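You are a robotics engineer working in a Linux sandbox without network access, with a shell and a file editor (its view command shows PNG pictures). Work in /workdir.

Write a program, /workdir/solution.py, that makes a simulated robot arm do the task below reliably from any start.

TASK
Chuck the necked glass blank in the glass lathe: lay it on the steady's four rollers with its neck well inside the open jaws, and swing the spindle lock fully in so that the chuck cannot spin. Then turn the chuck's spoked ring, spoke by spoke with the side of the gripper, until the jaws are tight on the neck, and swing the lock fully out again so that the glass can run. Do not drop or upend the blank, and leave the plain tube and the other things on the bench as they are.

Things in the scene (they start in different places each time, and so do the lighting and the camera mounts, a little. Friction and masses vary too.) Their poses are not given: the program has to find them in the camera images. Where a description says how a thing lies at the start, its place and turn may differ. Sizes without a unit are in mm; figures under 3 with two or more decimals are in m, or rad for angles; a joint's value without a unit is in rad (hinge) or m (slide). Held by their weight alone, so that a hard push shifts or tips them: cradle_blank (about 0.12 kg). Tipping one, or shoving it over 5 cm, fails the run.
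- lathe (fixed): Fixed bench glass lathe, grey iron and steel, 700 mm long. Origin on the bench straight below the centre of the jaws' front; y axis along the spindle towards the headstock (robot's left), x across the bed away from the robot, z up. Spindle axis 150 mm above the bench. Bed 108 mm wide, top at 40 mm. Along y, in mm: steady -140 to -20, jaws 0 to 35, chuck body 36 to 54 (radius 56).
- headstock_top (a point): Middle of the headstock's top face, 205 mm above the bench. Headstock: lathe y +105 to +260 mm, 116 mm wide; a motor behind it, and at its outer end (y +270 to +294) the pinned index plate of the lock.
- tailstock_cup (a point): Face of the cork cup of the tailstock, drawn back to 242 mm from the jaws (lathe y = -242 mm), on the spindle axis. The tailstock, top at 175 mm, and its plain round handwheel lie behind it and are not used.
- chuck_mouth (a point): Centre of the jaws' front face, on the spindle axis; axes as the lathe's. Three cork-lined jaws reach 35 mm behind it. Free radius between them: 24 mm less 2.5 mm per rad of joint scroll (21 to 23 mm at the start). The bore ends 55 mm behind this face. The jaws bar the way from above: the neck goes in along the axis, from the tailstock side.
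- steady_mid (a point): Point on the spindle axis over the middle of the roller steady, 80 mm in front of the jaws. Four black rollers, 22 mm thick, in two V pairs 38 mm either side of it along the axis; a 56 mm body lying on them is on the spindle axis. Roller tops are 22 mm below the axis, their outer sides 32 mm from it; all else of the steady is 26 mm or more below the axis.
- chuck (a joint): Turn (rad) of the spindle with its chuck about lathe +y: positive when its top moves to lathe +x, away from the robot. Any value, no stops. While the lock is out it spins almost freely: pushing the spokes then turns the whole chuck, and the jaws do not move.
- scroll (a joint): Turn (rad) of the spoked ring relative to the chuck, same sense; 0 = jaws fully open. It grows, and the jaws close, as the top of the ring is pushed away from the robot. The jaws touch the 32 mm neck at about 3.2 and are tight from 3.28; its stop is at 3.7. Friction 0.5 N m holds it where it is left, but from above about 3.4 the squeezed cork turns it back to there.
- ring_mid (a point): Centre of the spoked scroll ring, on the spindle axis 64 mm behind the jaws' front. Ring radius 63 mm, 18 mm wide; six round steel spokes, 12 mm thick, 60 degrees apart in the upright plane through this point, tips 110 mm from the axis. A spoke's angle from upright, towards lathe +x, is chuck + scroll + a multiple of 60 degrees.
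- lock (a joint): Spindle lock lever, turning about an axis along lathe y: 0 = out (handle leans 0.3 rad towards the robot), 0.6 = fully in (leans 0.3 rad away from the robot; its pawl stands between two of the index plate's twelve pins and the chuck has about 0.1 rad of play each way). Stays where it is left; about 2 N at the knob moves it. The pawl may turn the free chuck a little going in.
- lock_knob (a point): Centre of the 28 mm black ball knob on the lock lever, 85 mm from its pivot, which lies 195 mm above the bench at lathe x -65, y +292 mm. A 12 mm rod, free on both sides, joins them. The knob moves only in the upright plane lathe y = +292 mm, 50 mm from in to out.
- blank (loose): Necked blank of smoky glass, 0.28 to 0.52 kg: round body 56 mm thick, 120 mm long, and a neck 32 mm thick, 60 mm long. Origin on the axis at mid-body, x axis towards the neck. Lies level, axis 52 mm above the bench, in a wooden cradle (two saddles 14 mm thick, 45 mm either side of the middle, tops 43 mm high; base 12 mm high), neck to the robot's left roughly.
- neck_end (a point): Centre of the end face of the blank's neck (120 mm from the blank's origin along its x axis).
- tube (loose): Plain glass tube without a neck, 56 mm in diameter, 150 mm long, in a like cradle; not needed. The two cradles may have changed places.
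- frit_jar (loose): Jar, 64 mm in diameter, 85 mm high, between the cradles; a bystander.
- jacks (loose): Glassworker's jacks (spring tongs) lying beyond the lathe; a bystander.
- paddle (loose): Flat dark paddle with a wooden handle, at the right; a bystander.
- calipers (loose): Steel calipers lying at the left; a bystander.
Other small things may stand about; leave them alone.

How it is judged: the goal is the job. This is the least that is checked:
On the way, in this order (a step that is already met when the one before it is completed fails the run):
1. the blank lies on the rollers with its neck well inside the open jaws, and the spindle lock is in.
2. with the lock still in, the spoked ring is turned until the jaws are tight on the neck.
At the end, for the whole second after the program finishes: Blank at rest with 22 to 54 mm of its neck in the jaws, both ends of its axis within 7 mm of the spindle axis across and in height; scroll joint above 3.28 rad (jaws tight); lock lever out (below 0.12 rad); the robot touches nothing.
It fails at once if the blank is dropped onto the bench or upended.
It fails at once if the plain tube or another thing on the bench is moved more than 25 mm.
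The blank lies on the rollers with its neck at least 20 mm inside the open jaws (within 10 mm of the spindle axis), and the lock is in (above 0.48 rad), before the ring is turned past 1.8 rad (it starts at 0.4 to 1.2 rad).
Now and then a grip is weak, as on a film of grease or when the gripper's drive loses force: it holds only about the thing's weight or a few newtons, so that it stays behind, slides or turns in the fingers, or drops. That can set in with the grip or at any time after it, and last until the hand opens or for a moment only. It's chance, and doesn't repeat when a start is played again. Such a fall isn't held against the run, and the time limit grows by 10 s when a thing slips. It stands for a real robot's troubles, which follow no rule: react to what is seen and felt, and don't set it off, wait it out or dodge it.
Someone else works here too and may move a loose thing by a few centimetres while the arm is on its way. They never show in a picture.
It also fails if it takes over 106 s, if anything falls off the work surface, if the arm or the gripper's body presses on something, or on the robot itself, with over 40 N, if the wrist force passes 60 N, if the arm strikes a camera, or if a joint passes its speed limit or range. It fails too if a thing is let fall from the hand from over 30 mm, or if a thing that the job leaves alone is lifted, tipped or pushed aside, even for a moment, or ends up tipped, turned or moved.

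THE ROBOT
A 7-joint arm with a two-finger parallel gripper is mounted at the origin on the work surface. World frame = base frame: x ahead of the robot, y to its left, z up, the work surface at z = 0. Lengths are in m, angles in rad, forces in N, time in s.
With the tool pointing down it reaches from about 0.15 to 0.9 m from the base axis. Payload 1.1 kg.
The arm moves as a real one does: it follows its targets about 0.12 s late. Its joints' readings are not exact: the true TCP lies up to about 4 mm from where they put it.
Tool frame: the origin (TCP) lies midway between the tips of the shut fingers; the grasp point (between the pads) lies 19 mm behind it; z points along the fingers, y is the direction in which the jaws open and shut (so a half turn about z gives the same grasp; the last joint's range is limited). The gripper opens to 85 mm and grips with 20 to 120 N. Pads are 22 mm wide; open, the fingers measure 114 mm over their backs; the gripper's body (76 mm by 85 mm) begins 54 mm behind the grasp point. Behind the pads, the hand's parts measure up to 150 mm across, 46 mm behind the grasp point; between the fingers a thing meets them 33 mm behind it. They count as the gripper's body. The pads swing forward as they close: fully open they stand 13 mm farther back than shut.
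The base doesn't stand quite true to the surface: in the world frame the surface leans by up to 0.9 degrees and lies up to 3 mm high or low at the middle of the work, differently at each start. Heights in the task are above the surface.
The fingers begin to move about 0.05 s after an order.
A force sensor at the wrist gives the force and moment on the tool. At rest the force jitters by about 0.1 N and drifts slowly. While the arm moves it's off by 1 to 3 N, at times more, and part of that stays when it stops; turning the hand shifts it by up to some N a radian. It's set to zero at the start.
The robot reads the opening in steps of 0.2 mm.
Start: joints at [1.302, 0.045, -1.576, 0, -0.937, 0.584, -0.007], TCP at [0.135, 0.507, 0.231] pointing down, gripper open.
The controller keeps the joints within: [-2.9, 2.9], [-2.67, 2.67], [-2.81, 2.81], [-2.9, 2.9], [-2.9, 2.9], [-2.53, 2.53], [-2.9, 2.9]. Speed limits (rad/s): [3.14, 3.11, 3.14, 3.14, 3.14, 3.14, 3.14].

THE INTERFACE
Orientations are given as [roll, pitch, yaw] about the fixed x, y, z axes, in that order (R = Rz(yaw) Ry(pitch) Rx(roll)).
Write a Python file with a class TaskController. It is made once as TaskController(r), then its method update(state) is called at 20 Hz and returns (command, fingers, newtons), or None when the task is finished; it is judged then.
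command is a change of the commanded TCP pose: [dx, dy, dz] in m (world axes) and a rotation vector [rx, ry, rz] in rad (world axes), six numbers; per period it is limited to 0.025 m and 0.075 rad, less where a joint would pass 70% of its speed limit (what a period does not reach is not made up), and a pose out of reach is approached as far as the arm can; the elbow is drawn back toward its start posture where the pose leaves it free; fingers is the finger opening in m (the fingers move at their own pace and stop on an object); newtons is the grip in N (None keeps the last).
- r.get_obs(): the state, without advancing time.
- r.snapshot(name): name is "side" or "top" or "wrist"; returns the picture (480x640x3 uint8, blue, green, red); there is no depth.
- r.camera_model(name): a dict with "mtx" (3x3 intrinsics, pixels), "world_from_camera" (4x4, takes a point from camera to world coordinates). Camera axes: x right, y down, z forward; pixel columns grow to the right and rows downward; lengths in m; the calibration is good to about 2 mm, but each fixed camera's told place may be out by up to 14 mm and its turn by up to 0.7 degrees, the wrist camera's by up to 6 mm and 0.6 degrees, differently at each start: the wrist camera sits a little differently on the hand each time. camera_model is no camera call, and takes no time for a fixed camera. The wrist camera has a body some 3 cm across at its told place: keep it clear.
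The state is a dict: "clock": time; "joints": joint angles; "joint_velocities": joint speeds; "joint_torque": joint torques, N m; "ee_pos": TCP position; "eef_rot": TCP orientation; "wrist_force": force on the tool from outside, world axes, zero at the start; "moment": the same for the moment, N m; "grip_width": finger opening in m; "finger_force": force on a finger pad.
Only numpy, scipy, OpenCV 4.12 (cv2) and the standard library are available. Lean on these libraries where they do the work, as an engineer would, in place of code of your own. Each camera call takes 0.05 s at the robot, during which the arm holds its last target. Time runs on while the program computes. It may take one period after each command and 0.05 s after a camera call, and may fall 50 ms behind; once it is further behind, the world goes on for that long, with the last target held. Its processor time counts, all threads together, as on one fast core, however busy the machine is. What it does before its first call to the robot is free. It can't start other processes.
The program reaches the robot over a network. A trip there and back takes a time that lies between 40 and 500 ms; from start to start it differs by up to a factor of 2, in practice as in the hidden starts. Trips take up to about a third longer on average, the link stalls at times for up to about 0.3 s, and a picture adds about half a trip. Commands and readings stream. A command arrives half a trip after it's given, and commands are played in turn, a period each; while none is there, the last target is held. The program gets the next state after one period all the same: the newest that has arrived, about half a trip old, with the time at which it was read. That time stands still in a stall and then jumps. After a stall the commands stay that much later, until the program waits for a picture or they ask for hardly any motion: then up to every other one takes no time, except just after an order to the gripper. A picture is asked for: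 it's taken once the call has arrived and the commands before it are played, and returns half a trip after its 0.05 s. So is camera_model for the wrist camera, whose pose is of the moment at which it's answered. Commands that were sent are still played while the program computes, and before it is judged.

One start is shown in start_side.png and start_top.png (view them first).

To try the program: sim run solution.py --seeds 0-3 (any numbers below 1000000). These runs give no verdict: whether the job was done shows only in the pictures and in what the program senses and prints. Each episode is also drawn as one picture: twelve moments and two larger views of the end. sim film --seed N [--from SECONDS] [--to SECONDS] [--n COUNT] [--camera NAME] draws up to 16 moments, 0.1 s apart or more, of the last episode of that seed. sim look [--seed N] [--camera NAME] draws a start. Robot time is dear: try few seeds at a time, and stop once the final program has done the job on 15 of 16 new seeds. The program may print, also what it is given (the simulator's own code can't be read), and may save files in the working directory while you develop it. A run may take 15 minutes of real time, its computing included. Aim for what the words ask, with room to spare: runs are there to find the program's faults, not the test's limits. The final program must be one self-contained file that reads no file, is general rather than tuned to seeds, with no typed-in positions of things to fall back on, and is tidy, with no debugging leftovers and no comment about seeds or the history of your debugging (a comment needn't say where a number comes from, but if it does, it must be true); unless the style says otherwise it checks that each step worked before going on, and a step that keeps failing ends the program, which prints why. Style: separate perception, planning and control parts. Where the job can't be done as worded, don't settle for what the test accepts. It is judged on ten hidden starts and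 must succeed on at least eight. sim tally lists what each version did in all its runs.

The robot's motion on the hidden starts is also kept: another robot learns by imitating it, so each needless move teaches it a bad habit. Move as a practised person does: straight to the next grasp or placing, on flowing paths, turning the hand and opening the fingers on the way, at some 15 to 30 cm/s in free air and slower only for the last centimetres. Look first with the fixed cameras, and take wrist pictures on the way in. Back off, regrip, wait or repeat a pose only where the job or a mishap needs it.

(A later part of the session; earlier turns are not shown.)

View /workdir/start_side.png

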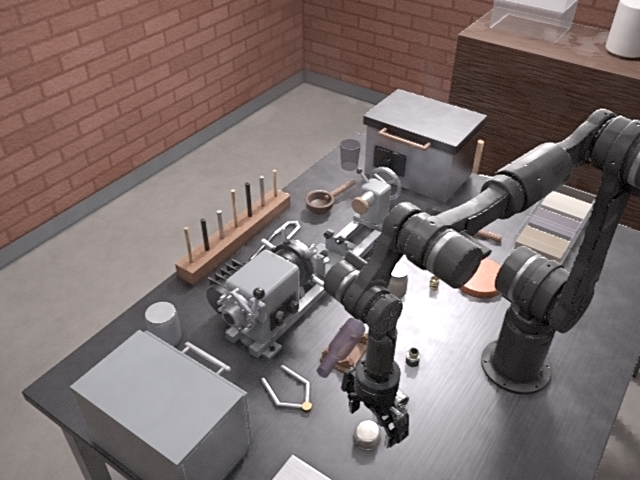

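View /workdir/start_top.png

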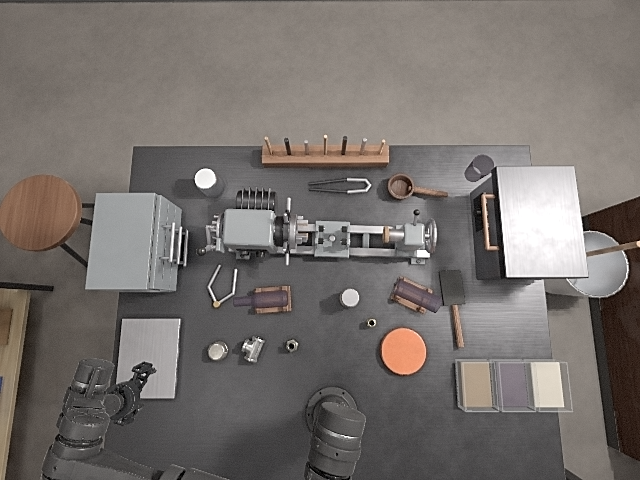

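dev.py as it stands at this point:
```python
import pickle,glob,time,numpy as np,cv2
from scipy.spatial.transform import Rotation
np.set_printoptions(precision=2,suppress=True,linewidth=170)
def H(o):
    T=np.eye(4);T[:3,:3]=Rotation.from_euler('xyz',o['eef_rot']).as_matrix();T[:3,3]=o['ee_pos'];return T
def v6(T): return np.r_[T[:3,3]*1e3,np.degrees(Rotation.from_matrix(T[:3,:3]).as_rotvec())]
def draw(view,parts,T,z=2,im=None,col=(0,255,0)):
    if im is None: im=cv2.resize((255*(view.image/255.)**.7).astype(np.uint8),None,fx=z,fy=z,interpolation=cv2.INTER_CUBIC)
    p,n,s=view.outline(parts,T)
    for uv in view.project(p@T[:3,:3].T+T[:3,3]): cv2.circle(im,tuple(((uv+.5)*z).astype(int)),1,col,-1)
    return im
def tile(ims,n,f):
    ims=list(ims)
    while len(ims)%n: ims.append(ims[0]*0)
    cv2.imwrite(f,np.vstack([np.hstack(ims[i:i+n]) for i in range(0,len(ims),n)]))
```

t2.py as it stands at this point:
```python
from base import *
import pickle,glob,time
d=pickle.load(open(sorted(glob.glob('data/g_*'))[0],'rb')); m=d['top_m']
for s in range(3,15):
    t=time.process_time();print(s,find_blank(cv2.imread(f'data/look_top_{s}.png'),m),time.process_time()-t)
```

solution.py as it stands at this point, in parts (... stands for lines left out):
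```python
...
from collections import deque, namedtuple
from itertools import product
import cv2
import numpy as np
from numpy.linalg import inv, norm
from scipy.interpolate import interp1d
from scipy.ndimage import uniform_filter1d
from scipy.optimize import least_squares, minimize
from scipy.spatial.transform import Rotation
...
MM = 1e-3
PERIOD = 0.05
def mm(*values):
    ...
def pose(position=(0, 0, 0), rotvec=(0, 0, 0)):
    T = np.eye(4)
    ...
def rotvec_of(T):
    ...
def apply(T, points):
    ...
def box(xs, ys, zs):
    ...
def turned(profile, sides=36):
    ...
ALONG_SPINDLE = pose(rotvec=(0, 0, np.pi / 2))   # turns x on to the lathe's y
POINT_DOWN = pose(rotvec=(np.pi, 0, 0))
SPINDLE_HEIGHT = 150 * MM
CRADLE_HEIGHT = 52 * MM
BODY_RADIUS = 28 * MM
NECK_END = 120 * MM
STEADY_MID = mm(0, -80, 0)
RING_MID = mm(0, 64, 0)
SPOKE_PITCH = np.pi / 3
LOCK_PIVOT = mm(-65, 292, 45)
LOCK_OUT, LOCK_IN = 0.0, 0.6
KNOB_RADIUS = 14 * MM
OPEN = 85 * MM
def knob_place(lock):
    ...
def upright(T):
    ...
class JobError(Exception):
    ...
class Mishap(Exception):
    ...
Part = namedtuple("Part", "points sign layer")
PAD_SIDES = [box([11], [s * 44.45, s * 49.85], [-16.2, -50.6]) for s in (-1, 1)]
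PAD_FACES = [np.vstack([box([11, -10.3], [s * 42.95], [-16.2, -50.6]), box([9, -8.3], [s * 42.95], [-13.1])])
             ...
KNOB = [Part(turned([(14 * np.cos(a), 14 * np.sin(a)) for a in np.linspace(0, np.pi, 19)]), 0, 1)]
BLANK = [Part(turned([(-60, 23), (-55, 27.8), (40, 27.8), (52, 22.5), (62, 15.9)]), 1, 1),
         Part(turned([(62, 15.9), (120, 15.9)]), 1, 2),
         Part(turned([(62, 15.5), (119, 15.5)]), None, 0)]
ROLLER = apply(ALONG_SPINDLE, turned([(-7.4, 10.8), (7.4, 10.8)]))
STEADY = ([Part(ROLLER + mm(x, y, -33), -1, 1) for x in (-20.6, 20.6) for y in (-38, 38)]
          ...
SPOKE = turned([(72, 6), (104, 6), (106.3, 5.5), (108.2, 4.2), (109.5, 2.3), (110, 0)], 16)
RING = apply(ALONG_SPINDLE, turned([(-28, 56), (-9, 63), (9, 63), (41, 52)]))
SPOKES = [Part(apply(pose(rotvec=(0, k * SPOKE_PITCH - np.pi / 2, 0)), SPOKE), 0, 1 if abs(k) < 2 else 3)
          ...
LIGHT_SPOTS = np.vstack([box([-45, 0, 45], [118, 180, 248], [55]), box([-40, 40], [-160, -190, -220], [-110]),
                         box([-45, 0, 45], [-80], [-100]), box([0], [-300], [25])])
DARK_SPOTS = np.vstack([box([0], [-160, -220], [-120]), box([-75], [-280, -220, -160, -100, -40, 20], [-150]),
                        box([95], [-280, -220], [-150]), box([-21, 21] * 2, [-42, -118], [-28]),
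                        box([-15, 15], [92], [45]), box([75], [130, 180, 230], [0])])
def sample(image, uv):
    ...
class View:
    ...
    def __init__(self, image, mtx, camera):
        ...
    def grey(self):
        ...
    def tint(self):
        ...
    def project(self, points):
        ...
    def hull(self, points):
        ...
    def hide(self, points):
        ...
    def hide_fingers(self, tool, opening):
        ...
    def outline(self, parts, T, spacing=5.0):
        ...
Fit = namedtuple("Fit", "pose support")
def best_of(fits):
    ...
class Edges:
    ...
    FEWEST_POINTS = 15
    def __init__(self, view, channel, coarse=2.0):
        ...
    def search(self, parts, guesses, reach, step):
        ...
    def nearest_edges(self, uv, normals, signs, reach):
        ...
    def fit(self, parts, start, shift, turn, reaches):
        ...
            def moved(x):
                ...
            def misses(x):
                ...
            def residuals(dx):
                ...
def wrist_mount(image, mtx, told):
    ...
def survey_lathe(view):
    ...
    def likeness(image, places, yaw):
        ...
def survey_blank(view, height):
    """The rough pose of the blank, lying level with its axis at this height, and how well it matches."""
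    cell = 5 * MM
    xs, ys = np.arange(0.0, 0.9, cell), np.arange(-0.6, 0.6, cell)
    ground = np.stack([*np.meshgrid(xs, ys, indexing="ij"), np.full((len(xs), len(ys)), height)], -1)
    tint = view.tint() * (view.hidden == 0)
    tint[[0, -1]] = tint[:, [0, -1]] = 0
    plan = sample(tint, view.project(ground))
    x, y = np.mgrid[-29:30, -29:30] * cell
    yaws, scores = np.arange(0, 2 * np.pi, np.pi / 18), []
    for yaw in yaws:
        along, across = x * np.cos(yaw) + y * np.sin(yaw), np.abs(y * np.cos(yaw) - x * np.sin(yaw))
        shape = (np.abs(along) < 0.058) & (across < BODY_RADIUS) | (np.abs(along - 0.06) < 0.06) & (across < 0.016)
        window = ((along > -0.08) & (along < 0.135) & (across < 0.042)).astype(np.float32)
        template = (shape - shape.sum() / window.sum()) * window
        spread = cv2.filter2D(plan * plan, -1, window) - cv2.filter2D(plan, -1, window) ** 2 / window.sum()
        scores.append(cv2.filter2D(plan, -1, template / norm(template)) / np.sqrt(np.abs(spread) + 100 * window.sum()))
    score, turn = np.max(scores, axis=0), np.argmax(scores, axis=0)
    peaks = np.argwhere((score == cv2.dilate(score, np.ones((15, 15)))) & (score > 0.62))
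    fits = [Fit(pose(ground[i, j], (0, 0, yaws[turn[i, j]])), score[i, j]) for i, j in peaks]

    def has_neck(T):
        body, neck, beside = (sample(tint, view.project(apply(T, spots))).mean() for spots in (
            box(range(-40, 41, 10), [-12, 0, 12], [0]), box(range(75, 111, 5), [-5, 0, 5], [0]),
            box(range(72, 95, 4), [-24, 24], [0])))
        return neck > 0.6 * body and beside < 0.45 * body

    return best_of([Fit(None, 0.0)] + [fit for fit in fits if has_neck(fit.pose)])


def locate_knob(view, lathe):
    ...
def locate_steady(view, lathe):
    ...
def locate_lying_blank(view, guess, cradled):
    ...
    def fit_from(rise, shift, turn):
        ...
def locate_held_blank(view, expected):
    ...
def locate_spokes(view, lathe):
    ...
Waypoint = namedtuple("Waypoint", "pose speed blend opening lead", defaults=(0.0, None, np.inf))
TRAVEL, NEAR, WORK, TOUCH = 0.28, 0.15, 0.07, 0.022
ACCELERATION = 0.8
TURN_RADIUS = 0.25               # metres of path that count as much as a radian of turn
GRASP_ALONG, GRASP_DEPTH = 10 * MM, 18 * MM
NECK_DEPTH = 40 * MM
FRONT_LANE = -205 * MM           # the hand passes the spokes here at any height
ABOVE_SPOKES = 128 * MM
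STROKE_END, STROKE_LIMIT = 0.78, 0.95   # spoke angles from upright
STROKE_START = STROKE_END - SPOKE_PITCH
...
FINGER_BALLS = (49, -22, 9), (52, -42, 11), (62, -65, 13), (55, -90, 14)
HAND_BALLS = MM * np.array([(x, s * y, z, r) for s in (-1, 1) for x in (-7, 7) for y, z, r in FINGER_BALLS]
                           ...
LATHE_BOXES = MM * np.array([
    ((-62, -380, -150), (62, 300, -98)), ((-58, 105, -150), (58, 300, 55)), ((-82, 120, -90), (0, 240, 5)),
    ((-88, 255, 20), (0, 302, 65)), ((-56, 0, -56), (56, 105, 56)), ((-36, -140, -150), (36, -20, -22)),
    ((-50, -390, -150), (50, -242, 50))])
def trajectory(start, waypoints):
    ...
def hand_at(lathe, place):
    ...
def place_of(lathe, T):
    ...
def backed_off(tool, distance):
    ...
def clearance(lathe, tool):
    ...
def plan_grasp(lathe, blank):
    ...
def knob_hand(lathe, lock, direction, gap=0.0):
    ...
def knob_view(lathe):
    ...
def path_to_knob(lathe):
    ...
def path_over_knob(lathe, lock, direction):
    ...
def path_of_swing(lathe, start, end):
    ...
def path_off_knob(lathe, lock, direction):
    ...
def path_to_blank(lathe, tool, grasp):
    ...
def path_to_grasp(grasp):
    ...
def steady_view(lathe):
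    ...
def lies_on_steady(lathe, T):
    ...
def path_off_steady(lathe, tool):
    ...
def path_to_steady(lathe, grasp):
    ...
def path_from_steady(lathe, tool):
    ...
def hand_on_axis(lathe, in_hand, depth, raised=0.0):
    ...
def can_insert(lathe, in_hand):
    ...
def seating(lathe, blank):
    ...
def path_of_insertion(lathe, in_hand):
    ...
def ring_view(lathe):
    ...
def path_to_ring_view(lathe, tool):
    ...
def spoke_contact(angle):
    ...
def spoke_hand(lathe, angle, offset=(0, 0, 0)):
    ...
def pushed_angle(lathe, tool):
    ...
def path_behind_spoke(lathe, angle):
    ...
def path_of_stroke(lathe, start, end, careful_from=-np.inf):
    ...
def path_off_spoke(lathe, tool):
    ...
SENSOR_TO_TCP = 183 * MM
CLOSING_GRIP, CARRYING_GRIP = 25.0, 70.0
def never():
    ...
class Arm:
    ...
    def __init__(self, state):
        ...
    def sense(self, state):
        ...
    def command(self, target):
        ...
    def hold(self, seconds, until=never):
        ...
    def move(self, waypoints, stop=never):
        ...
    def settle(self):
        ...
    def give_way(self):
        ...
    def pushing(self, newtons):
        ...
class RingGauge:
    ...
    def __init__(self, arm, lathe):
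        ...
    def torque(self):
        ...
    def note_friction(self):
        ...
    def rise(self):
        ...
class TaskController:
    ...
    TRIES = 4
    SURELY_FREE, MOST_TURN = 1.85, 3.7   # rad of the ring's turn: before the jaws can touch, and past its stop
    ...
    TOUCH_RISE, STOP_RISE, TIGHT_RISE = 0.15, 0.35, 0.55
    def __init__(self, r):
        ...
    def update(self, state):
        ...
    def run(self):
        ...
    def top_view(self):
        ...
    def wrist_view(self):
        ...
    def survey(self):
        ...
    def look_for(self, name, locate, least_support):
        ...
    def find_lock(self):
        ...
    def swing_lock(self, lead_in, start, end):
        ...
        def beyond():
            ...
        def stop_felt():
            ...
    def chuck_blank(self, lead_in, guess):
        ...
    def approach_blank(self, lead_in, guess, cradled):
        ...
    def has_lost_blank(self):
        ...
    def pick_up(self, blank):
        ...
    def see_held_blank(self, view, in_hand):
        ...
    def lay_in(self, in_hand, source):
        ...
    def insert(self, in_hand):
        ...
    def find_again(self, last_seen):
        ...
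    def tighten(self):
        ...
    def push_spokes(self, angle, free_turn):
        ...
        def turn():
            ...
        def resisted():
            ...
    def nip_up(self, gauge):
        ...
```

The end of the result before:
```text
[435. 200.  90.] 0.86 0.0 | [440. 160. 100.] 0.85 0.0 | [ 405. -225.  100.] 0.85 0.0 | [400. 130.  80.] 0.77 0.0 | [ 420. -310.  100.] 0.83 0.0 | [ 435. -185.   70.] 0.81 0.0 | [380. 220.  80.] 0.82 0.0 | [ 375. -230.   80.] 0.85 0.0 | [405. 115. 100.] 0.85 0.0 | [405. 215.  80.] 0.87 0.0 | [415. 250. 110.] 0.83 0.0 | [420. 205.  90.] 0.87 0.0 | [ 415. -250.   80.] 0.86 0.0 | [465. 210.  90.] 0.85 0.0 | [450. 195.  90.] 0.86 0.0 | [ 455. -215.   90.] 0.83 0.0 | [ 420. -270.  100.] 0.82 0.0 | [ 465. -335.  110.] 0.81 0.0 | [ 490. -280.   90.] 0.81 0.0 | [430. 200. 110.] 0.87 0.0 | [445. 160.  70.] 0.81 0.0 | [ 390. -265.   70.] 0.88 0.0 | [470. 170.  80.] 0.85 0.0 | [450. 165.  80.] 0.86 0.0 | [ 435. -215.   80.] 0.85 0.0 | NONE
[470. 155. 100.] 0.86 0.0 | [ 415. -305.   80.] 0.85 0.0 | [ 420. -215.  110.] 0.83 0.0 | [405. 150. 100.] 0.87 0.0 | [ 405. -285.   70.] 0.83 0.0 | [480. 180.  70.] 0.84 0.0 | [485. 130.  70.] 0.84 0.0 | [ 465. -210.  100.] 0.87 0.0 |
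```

```bash
cd /workdir; cat > t8.py <<'E'
import re
src=open('solution.py').read().replace("        return neck >","        print('(%.2f %.0f n%.2f b%.2f)'%([f.support for f in fits if f.pose is T][0],body,neck/body,beside/body),end=' ')\n        return neck >")
from dev import *
exec(src)
I=[(g['top'],g['top_m']) for g in [pickle.load(open(f,'rb')) for f in sorted(glob.glob('data/g_*'))]]
I+=[(cv2.imread(f'data/look_top_{s}.png'),I[0][1]) for s in range(3,15)]
for im,m in I: survey_blank(View(im,m['mtx'],m['world_from_camera']),.052);print()
E
python3 t8.py
```

```text
(0.74 80 n0.76 b0.80) (0.74 79 n0.65 b0.79) (0.86 87 n0.95 b0.19) (0.71 84 n0.99 b0.71) 
(0.73 79 n0.76 b0.73) (0.74 77 n0.75 b0.80) (0.85 82 n0.95 b0.20) 
(0.75 82 n0.67 b0.79) (0.74 83 n0.56 b0.77) (0.85 82 n0.99 b0.21) 
(0.77 59 n1.05 b0.28) (0.67 62 n0.90 b0.50) (0.71 54 n0.55 b0.73) 
(0.74 97 n0.57 b0.74) (0.83 78 n1.02 b0.36) 
(0.72 56 n0.79 b0.67) (0.73 57 n0.67 b0.59) (0.81 58 n0.98 b0.19) (0.63 55 n1.01 b0.91) 
(0.82 73 n1.01 b0.24) (0.70 73 n0.89 b0.67) (0.76 66 n0.72 b0.79) (0.78 64 n0.84 b0.88) 
(0.85 66 n1.03 b0.20) (0.72 66 n0.83 b0.83) (0.74 68 n0.63 b0.56) 
(0.74 62 n0.60 b0.65) (0.85 71 n0.98 b0.15) 
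(0.87 84 n0.96 b0.22) (0.67 82 n0.93 b0.82) (0.76 86 n0.75 b0.80) (0.76 82 n0.93 b0.86) 
(0.79 84 n0.75 b0.79) (0.79 81 n0.79 b0.87) (0.83 82 n0.96 b0.29) 
(0.74 76 n0.76 b0.86) (0.75 78 n0.65 b0.79) (0.87 80 n0.99 b0.12) (0.72 78 n0.90 b0.77) 
(0.75 83 n0.71 b0.75) (0.75 84 n0.65 b0.68) (0.86 89 n0.98 b0.30) 
(0.72 81 n0.91 b0.96) (0.75 86 n0.72 b0.82) (0.85 83 n1.00 b0.37) (0.71 83 n0.93 b0.85) 
(0.77 86 n0.70 b0.74) (0.78 86 n0.79 b0.79) (0.70 87 n0.93 b0.78) (0.86 89 n0.95 b0.24) 
(0.75 80 n0.76 b0.76) (0.74 81 n0.73 b0.76) (0.83 79 n0.99 b0.38) (0.68 77 n0.99 b1.01) 
(0.82 83 n1.00 b0.40) (0.73 75 n0.61 b0.79) (0.72 75 n0.75 b0.80) 
(0.75 78 n0.81 b0.84) (0.74 79 n0.68 b0.79) (0.81 79 n1.03 b0.43) 
(0.73 77 n0.93 b0.72) (0.73 78 n0.67 b0.72) (0.81 77 n1.00 b0.44) (0.69 76 n1.00 b0.88) 
(0.75 65 n0.69 b0.86) (0.77 67 n0.59 b0.76) (0.69 69 n0.90 b0.81) (0.87 69 n1.00 b0.18) 
(0.72 61 n0.76 b0.66) (0.71 61 n0.85 b0.74) (0.81 63 n1.09 b0.23) (0.71 67 n0.80 b0.57) 
(0.88 84 n0.98 b0.12) (0.75 88 n0.62 b0.76) 
(0.74 75 n0.71 b0.79) (0.75 76 n0.77 b0.65) (0.85 77 n1.01 b0.15) (0.70 77 n0.88 b0.68) 
(0.75 94 n0.54 b0.64) (0.86 94 n0.97 b0.13) 
(0.73 73 n0.70 b0.81) (0.75 75 n0.51 b0.60) (0.85 72 n1.03 b0.21) (0.69 73 n0.93 b0.84) 
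(0.71 68 n0.77 b0.75) (0.80 72 n1.05 b0.45) 
(0.73 74 n0.80 b0.72) (0.74 74 n0.68 b0.78) (0.86 77 n0.99 b0.21) 
(0.74 80 n0.45 b0.60) (0.85 85 n0.94 b0.16) 
(0.71 76 n0.79 b0.91) (0.74 78 n0.59 b0.67) (0.83 77 n1.02 b0.31) 
(0.64 42 n0.52 b0.60) (0.66 76 n0.99 b0.82) (0.87 82 n0.94 b0.11) (0.73 81 n0.62 b0.78) (0.74 80 n0.67 b0.79) 
(0.83 66 n1.06 b0.23) (0.67 67 n0.98 b0.83) (0.73 65 n0.49 b0.59) 
(0.74 70 n0.78 b0.55) (0.74 69 n0.83 b0.63) (0.84 83 n0.92 b0.26) 
(0.72 60 n0.69 b0.78) (0.73 61 n0.55 b0.75) (0.84 61 n0.94 b0.13) 
(0.74 81 n0.64 b0.61) (0.87 82 n0.97 b0.18)
```

```bash
cd /workdir; python3 - <<'E'
s=open('solution.py').read()
a='''    fits = [Fit(pose(ground[i, j], (0, 0, yaws[turn[i, j]])), score[i, j]) for i, j in peaks]
'''
b='''    edges = Edges(view, tint)
    fits = [Fit(edges.fit(BLANK, pose(ground[i, j], (0, 0, yaws[turn[i, j]])), (8, 8, 0.1), (1e-3, 1e-3, 0.1), (4, 3)).pose,
                score[i, j]) for i, j in peaks]
'''
assert a in s; s=s.replace(a,b).replace("neck > 0.6 * body and beside < 0.45 * body","neck > 0.7 * body and beside < 0.5 * body");open('solution.py','w').write(s)
E
python3 t8.py
```

```text
(0.74 81 n0.60 b0.67) (0.74 79 n0.61 b0.79) (0.86 86 n0.96 b0.19) (0.71 82 n1.04 b0.69) 
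(0.73 78 n0.63 b0.71) (0.74 77 n0.66 b0.75) (0.85 82 n0.97 b0.16) 
(0.75 82 n0.58 b0.67) (0.74 83 n0.47 b0.74) (0.85 83 n0.97 b0.18) 
(0.77 59 n1.07 b0.16) (0.67 58 n0.97 b0.54) (0.71 54 n0.46 b0.67) 
(0.74 98 n0.48 b0.70) (0.83 78 n1.02 b0.36) 
(0.72 56 n0.69 b0.57) (0.73 57 n0.56 b0.52) (0.81 58 n1.00 b0.15) (0.63 53 n1.09 b0.81) 
(0.82 74 n1.00 b0.20) (0.70 70 n1.00 b0.62) (0.76 66 n0.60 b0.82) (0.78 65 n0.71 b0.82) 
(0.85 66 n1.03 b0.19) (0.72 66 n0.71 b0.73) (0.74 68 n0.53 b0.47) 
(0.74 62 n0.54 b0.65) (0.85 72 n0.98 b0.13) 
(0.87 85 n0.97 b0.21) (0.67 79 n1.00 b0.75) (0.76 86 n0.70 b0.74) (0.76 83 n0.82 b0.84) 
(0.79 84 n0.62 b0.78) (0.79 82 n0.69 b0.79) (0.83 82 n0.98 b0.21) 
(0.74 77 n0.62 b0.77) (0.75 78 n0.61 b0.79) (0.87 80 n0.98 b0.11) (0.72 75 n1.01 b0.70) 
(0.75 84 n0.58 b0.65) (0.75 84 n0.50 b0.58) (0.86 89 n0.97 b0.29) 
(0.72 82 n0.78 b0.93) (0.75 85 n0.65 b0.82) (0.85 83 n1.01 b0.34) (0.71 80 n1.02 b0.81) 
(0.77 87 n0.57 b0.70) (0.78 86 n0.68 b0.69) (0.70 87 n0.97 b0.70) (0.86 90 n0.97 b0.22) 
(0.75 79 n0.71 b0.69) (0.74 81 n0.67 b0.64) (0.83 79 n1.02 b0.29) (0.68 74 n1.05 b0.86) 
(0.82 83 n0.98 b0.39) (0.73 75 n0.52 b0.72) (0.72 74 n0.61 b0.72) 
(0.75 78 n0.74 b0.81) (0.74 78 n0.63 b0.73) (0.81 79 n1.03 b0.43) 
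(0.73 78 n0.78 b0.74) (0.73 78 n0.63 b0.71) (0.81 77 n0.99 b0.44) (0.69 75 n1.01 b0.96) 
(0.75 66 n0.55 b0.78) (0.77 67 n0.48 b0.66) (0.69 67 n0.99 b0.67) (0.87 69 n1.00 b0.17) 
(0.72 61 n0.70 b0.62) (0.71 61 n0.78 b0.61) (0.81 63 n1.09 b0.22) (0.71 66 n0.84 b0.55) 
(0.88 84 n0.97 b0.11) (0.75 88 n0.51 b0.66) 
(0.74 76 n0.56 b0.72) (0.75 77 n0.66 b0.58) (0.85 77 n1.00 b0.14) (0.70 77 n0.91 b0.67) 
(0.75 94 n0.44 b0.48) (0.86 94 n0.97 b0.09) 
(0.73 74 n0.54 b0.71) (0.75 75 n0.41 b0.51) (0.85 73 n1.01 b0.19) (0.69 71 n0.97 b0.86) 
(0.71 67 n0.68 b0.74) (0.80 71 n1.04 b0.45) 
(0.73 74 n0.67 b0.74) (0.74 74 n0.60 b0.65) (0.86 77 n0.98 b0.20) 
(0.74 79 n0.39 b0.53) (0.85 85 n0.94 b0.15) 
(0.71 77 n0.69 b0.82) (0.74 78 n0.50 b0.64) (0.83 77 n1.02 b0.29) 
(0.64 44 n0.60 b0.67) (0.66 75 n0.99 b0.81) (0.87 82 n0.94 b0.11) (0.73 81 n0.51 b0.70) (0.74 80 n0.54 b0.68) 
(0.83 67 n1.05 b0.22) (0.67 63 n1.09 b0.81) (0.73 65 n0.41 b0.51) 
(0.74 70 n0.67 b0.55) (0.74 70 n0.68 b0.61) (0.84 83 n0.96 b0.18) 
(0.72 61 n0.55 b0.71) (0.73 61 n0.47 b0.63) (0.84 62 n0.94 b0.12) 
(0.74 81 n0.53 b0.50) (0.87 82 n0.97 b0.14)
```

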